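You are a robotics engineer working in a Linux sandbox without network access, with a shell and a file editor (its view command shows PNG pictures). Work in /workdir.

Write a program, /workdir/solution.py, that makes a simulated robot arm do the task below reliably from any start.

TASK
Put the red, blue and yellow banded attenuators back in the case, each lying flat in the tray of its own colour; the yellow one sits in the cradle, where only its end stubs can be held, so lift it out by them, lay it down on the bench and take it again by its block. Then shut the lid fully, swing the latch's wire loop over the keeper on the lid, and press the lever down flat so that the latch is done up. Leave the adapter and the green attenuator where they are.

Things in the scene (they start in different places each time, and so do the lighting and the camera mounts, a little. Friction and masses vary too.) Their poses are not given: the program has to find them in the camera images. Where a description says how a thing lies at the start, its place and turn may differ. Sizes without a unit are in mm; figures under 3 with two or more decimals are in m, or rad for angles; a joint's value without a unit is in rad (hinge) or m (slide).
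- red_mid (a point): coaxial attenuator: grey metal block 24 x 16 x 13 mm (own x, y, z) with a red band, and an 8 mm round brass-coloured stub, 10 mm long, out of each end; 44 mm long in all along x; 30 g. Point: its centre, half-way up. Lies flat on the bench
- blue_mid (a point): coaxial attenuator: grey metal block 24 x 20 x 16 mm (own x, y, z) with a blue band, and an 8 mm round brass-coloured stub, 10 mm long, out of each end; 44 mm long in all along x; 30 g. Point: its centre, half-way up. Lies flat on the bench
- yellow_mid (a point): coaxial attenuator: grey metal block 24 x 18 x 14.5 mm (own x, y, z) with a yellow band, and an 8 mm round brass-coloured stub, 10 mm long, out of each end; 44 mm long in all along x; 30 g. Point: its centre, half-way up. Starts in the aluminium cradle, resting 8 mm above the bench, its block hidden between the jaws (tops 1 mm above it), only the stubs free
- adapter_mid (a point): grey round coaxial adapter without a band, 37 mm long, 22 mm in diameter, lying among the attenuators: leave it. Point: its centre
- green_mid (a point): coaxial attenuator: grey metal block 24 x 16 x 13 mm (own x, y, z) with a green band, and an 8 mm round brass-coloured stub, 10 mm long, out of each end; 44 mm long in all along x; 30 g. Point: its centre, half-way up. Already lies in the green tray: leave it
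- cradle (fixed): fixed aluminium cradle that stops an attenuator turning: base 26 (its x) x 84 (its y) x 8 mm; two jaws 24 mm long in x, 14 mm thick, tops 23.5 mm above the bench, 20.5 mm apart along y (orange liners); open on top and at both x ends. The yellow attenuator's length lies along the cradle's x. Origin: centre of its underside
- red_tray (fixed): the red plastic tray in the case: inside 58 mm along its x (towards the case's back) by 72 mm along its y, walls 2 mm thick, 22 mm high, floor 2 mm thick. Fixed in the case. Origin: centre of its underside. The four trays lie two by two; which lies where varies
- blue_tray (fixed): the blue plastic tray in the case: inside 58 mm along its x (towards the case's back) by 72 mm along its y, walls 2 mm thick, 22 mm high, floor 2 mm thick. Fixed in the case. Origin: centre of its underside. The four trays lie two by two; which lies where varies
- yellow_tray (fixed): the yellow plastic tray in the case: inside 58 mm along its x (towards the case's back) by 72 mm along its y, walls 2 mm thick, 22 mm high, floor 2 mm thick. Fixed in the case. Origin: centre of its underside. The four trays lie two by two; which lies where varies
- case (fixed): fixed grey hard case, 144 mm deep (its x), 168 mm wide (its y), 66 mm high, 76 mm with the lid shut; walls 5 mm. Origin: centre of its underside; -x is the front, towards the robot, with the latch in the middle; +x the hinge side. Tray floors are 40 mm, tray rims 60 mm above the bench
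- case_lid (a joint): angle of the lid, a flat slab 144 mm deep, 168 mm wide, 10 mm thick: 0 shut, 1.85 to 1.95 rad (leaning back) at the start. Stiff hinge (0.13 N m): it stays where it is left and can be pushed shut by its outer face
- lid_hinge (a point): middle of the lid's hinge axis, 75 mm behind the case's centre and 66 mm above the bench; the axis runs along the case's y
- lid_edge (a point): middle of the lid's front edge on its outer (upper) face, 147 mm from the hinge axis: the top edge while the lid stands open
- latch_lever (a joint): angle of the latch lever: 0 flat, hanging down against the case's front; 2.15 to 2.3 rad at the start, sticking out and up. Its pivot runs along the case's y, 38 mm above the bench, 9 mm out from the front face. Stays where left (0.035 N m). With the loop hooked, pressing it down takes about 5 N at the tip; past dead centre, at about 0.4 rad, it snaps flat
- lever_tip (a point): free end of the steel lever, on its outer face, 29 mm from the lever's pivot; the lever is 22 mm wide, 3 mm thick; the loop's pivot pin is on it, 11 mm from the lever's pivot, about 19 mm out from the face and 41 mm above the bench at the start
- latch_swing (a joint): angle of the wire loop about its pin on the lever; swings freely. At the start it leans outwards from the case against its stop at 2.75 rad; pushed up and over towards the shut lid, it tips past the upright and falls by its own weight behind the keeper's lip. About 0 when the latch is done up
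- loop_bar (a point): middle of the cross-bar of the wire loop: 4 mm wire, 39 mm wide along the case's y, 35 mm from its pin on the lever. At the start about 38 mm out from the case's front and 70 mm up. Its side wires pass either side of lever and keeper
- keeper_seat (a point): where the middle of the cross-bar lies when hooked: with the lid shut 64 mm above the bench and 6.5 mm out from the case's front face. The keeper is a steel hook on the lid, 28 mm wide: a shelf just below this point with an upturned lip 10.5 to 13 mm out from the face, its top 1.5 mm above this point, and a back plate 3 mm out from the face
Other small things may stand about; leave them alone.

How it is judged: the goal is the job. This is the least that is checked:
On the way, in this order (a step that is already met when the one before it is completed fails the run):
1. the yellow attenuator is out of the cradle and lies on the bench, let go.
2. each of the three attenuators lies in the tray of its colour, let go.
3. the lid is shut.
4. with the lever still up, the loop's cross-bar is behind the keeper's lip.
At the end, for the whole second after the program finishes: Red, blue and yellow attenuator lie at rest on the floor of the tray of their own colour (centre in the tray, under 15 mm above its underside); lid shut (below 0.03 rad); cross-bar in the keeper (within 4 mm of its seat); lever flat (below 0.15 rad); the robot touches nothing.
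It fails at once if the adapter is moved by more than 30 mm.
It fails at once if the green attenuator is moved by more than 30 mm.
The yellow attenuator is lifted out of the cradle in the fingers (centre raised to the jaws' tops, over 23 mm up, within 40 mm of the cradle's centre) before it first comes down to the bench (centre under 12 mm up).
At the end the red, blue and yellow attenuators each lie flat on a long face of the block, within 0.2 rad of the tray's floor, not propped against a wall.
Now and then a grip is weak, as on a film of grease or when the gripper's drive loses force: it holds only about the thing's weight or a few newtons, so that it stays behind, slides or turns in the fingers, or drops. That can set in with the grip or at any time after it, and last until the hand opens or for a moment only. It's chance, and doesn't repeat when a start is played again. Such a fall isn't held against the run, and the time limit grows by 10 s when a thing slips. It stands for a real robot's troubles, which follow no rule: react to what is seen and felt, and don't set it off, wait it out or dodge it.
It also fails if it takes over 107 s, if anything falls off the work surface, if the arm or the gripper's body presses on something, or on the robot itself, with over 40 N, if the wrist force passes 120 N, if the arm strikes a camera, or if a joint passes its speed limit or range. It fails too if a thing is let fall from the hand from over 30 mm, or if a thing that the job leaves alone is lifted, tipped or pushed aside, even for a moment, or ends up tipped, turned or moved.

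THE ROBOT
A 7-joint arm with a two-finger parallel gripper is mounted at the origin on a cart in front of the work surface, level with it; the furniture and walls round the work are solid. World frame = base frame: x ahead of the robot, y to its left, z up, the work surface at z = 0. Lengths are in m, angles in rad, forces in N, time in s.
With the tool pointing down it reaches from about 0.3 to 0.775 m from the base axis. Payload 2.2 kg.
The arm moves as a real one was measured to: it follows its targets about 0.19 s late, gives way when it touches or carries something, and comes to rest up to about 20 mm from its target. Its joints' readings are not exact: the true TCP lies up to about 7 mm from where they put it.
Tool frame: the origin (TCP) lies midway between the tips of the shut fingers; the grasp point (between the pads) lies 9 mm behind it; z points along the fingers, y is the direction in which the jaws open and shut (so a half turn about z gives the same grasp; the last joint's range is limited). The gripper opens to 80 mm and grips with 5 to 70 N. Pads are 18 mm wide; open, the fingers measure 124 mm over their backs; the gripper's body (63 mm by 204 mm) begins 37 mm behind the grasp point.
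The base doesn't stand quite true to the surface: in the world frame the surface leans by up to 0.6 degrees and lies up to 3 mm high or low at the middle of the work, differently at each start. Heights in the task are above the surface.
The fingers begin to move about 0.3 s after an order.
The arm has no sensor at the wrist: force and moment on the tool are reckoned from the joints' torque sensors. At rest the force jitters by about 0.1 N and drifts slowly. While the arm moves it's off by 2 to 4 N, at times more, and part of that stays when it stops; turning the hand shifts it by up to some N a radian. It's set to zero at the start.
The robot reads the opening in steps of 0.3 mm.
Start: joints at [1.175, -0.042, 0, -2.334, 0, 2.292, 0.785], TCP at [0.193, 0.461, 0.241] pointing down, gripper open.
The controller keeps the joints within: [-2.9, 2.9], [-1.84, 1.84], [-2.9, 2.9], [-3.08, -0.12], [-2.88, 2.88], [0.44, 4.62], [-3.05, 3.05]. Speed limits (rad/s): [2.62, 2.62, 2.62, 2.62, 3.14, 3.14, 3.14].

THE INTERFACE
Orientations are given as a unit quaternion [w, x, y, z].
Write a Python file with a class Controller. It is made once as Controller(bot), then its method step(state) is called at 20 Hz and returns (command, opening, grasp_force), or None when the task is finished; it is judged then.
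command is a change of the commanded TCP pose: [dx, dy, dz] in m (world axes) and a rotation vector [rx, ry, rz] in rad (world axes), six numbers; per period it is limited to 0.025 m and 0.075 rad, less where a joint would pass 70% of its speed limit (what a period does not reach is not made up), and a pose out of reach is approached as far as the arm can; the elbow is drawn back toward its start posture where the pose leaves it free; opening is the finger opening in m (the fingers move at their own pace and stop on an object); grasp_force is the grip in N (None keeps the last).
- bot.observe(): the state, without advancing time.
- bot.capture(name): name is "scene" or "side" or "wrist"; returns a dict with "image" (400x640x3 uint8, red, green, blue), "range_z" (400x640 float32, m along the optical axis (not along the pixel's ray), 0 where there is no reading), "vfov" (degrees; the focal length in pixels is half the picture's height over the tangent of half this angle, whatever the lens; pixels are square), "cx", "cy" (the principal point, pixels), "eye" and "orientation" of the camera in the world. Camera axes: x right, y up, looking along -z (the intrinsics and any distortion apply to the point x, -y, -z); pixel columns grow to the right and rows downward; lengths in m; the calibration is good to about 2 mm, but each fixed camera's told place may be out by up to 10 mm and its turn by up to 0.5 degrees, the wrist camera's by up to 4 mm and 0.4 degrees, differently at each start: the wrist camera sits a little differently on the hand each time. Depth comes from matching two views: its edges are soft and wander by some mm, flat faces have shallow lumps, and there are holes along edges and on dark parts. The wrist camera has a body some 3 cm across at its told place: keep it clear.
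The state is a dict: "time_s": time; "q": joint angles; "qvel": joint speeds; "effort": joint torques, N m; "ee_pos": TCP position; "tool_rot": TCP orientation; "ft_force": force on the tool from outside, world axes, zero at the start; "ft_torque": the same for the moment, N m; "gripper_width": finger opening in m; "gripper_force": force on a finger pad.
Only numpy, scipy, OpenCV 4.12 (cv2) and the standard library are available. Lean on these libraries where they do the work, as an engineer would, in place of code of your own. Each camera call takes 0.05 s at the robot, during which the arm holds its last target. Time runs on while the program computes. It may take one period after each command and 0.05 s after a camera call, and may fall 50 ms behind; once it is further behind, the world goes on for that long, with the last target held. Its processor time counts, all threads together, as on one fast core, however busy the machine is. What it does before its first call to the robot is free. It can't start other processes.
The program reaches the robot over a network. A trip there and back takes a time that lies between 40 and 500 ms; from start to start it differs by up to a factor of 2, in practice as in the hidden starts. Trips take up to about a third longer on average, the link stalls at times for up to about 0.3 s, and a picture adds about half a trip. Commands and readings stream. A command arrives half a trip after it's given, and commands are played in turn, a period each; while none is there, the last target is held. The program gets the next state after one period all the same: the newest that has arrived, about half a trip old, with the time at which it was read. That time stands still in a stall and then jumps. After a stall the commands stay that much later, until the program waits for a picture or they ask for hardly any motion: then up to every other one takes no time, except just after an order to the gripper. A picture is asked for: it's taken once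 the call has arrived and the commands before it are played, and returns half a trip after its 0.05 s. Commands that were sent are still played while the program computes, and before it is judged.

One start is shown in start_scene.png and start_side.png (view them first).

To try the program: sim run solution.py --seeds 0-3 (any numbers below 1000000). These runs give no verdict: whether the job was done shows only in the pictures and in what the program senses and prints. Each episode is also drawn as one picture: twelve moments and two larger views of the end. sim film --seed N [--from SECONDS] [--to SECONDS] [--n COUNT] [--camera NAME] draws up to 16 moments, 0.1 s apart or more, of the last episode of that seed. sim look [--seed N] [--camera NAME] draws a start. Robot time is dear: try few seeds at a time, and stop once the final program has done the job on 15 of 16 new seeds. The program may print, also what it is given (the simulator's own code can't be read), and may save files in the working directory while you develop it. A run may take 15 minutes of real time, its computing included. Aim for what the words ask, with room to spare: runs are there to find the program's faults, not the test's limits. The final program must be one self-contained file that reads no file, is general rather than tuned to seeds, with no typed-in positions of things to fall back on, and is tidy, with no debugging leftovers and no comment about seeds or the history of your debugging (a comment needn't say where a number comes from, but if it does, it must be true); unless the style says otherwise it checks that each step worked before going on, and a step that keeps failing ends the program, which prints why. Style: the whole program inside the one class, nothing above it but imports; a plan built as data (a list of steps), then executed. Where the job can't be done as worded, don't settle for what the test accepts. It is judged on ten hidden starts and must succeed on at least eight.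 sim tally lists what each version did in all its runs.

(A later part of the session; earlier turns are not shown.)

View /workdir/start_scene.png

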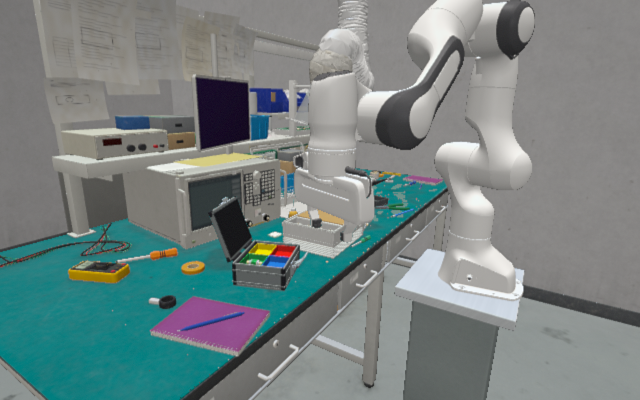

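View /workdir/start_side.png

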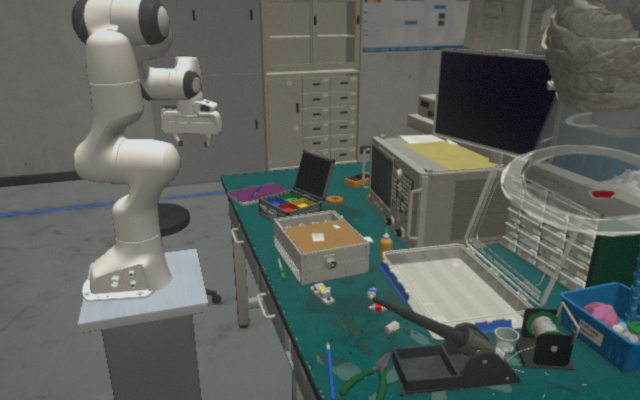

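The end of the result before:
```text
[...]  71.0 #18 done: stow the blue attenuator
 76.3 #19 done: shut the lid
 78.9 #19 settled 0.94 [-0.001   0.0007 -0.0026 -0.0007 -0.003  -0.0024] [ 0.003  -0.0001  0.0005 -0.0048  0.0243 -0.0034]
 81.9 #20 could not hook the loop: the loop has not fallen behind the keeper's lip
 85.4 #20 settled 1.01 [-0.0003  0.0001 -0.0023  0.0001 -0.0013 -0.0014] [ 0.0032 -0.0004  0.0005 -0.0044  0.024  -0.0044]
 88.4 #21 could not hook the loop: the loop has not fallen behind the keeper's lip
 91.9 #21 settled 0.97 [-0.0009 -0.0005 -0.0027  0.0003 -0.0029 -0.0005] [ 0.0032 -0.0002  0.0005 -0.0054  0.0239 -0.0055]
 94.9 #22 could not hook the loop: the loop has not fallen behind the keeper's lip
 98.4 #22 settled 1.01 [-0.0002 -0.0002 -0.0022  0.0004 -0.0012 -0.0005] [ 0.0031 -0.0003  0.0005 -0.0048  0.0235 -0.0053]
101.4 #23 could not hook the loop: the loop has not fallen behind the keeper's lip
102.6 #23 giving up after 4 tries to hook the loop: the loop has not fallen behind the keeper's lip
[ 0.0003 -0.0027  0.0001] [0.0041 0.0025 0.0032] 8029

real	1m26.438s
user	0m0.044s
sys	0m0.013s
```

View /workdir/w.png

View /workdir/v.png

View /workdir/pics/film_11_0.png

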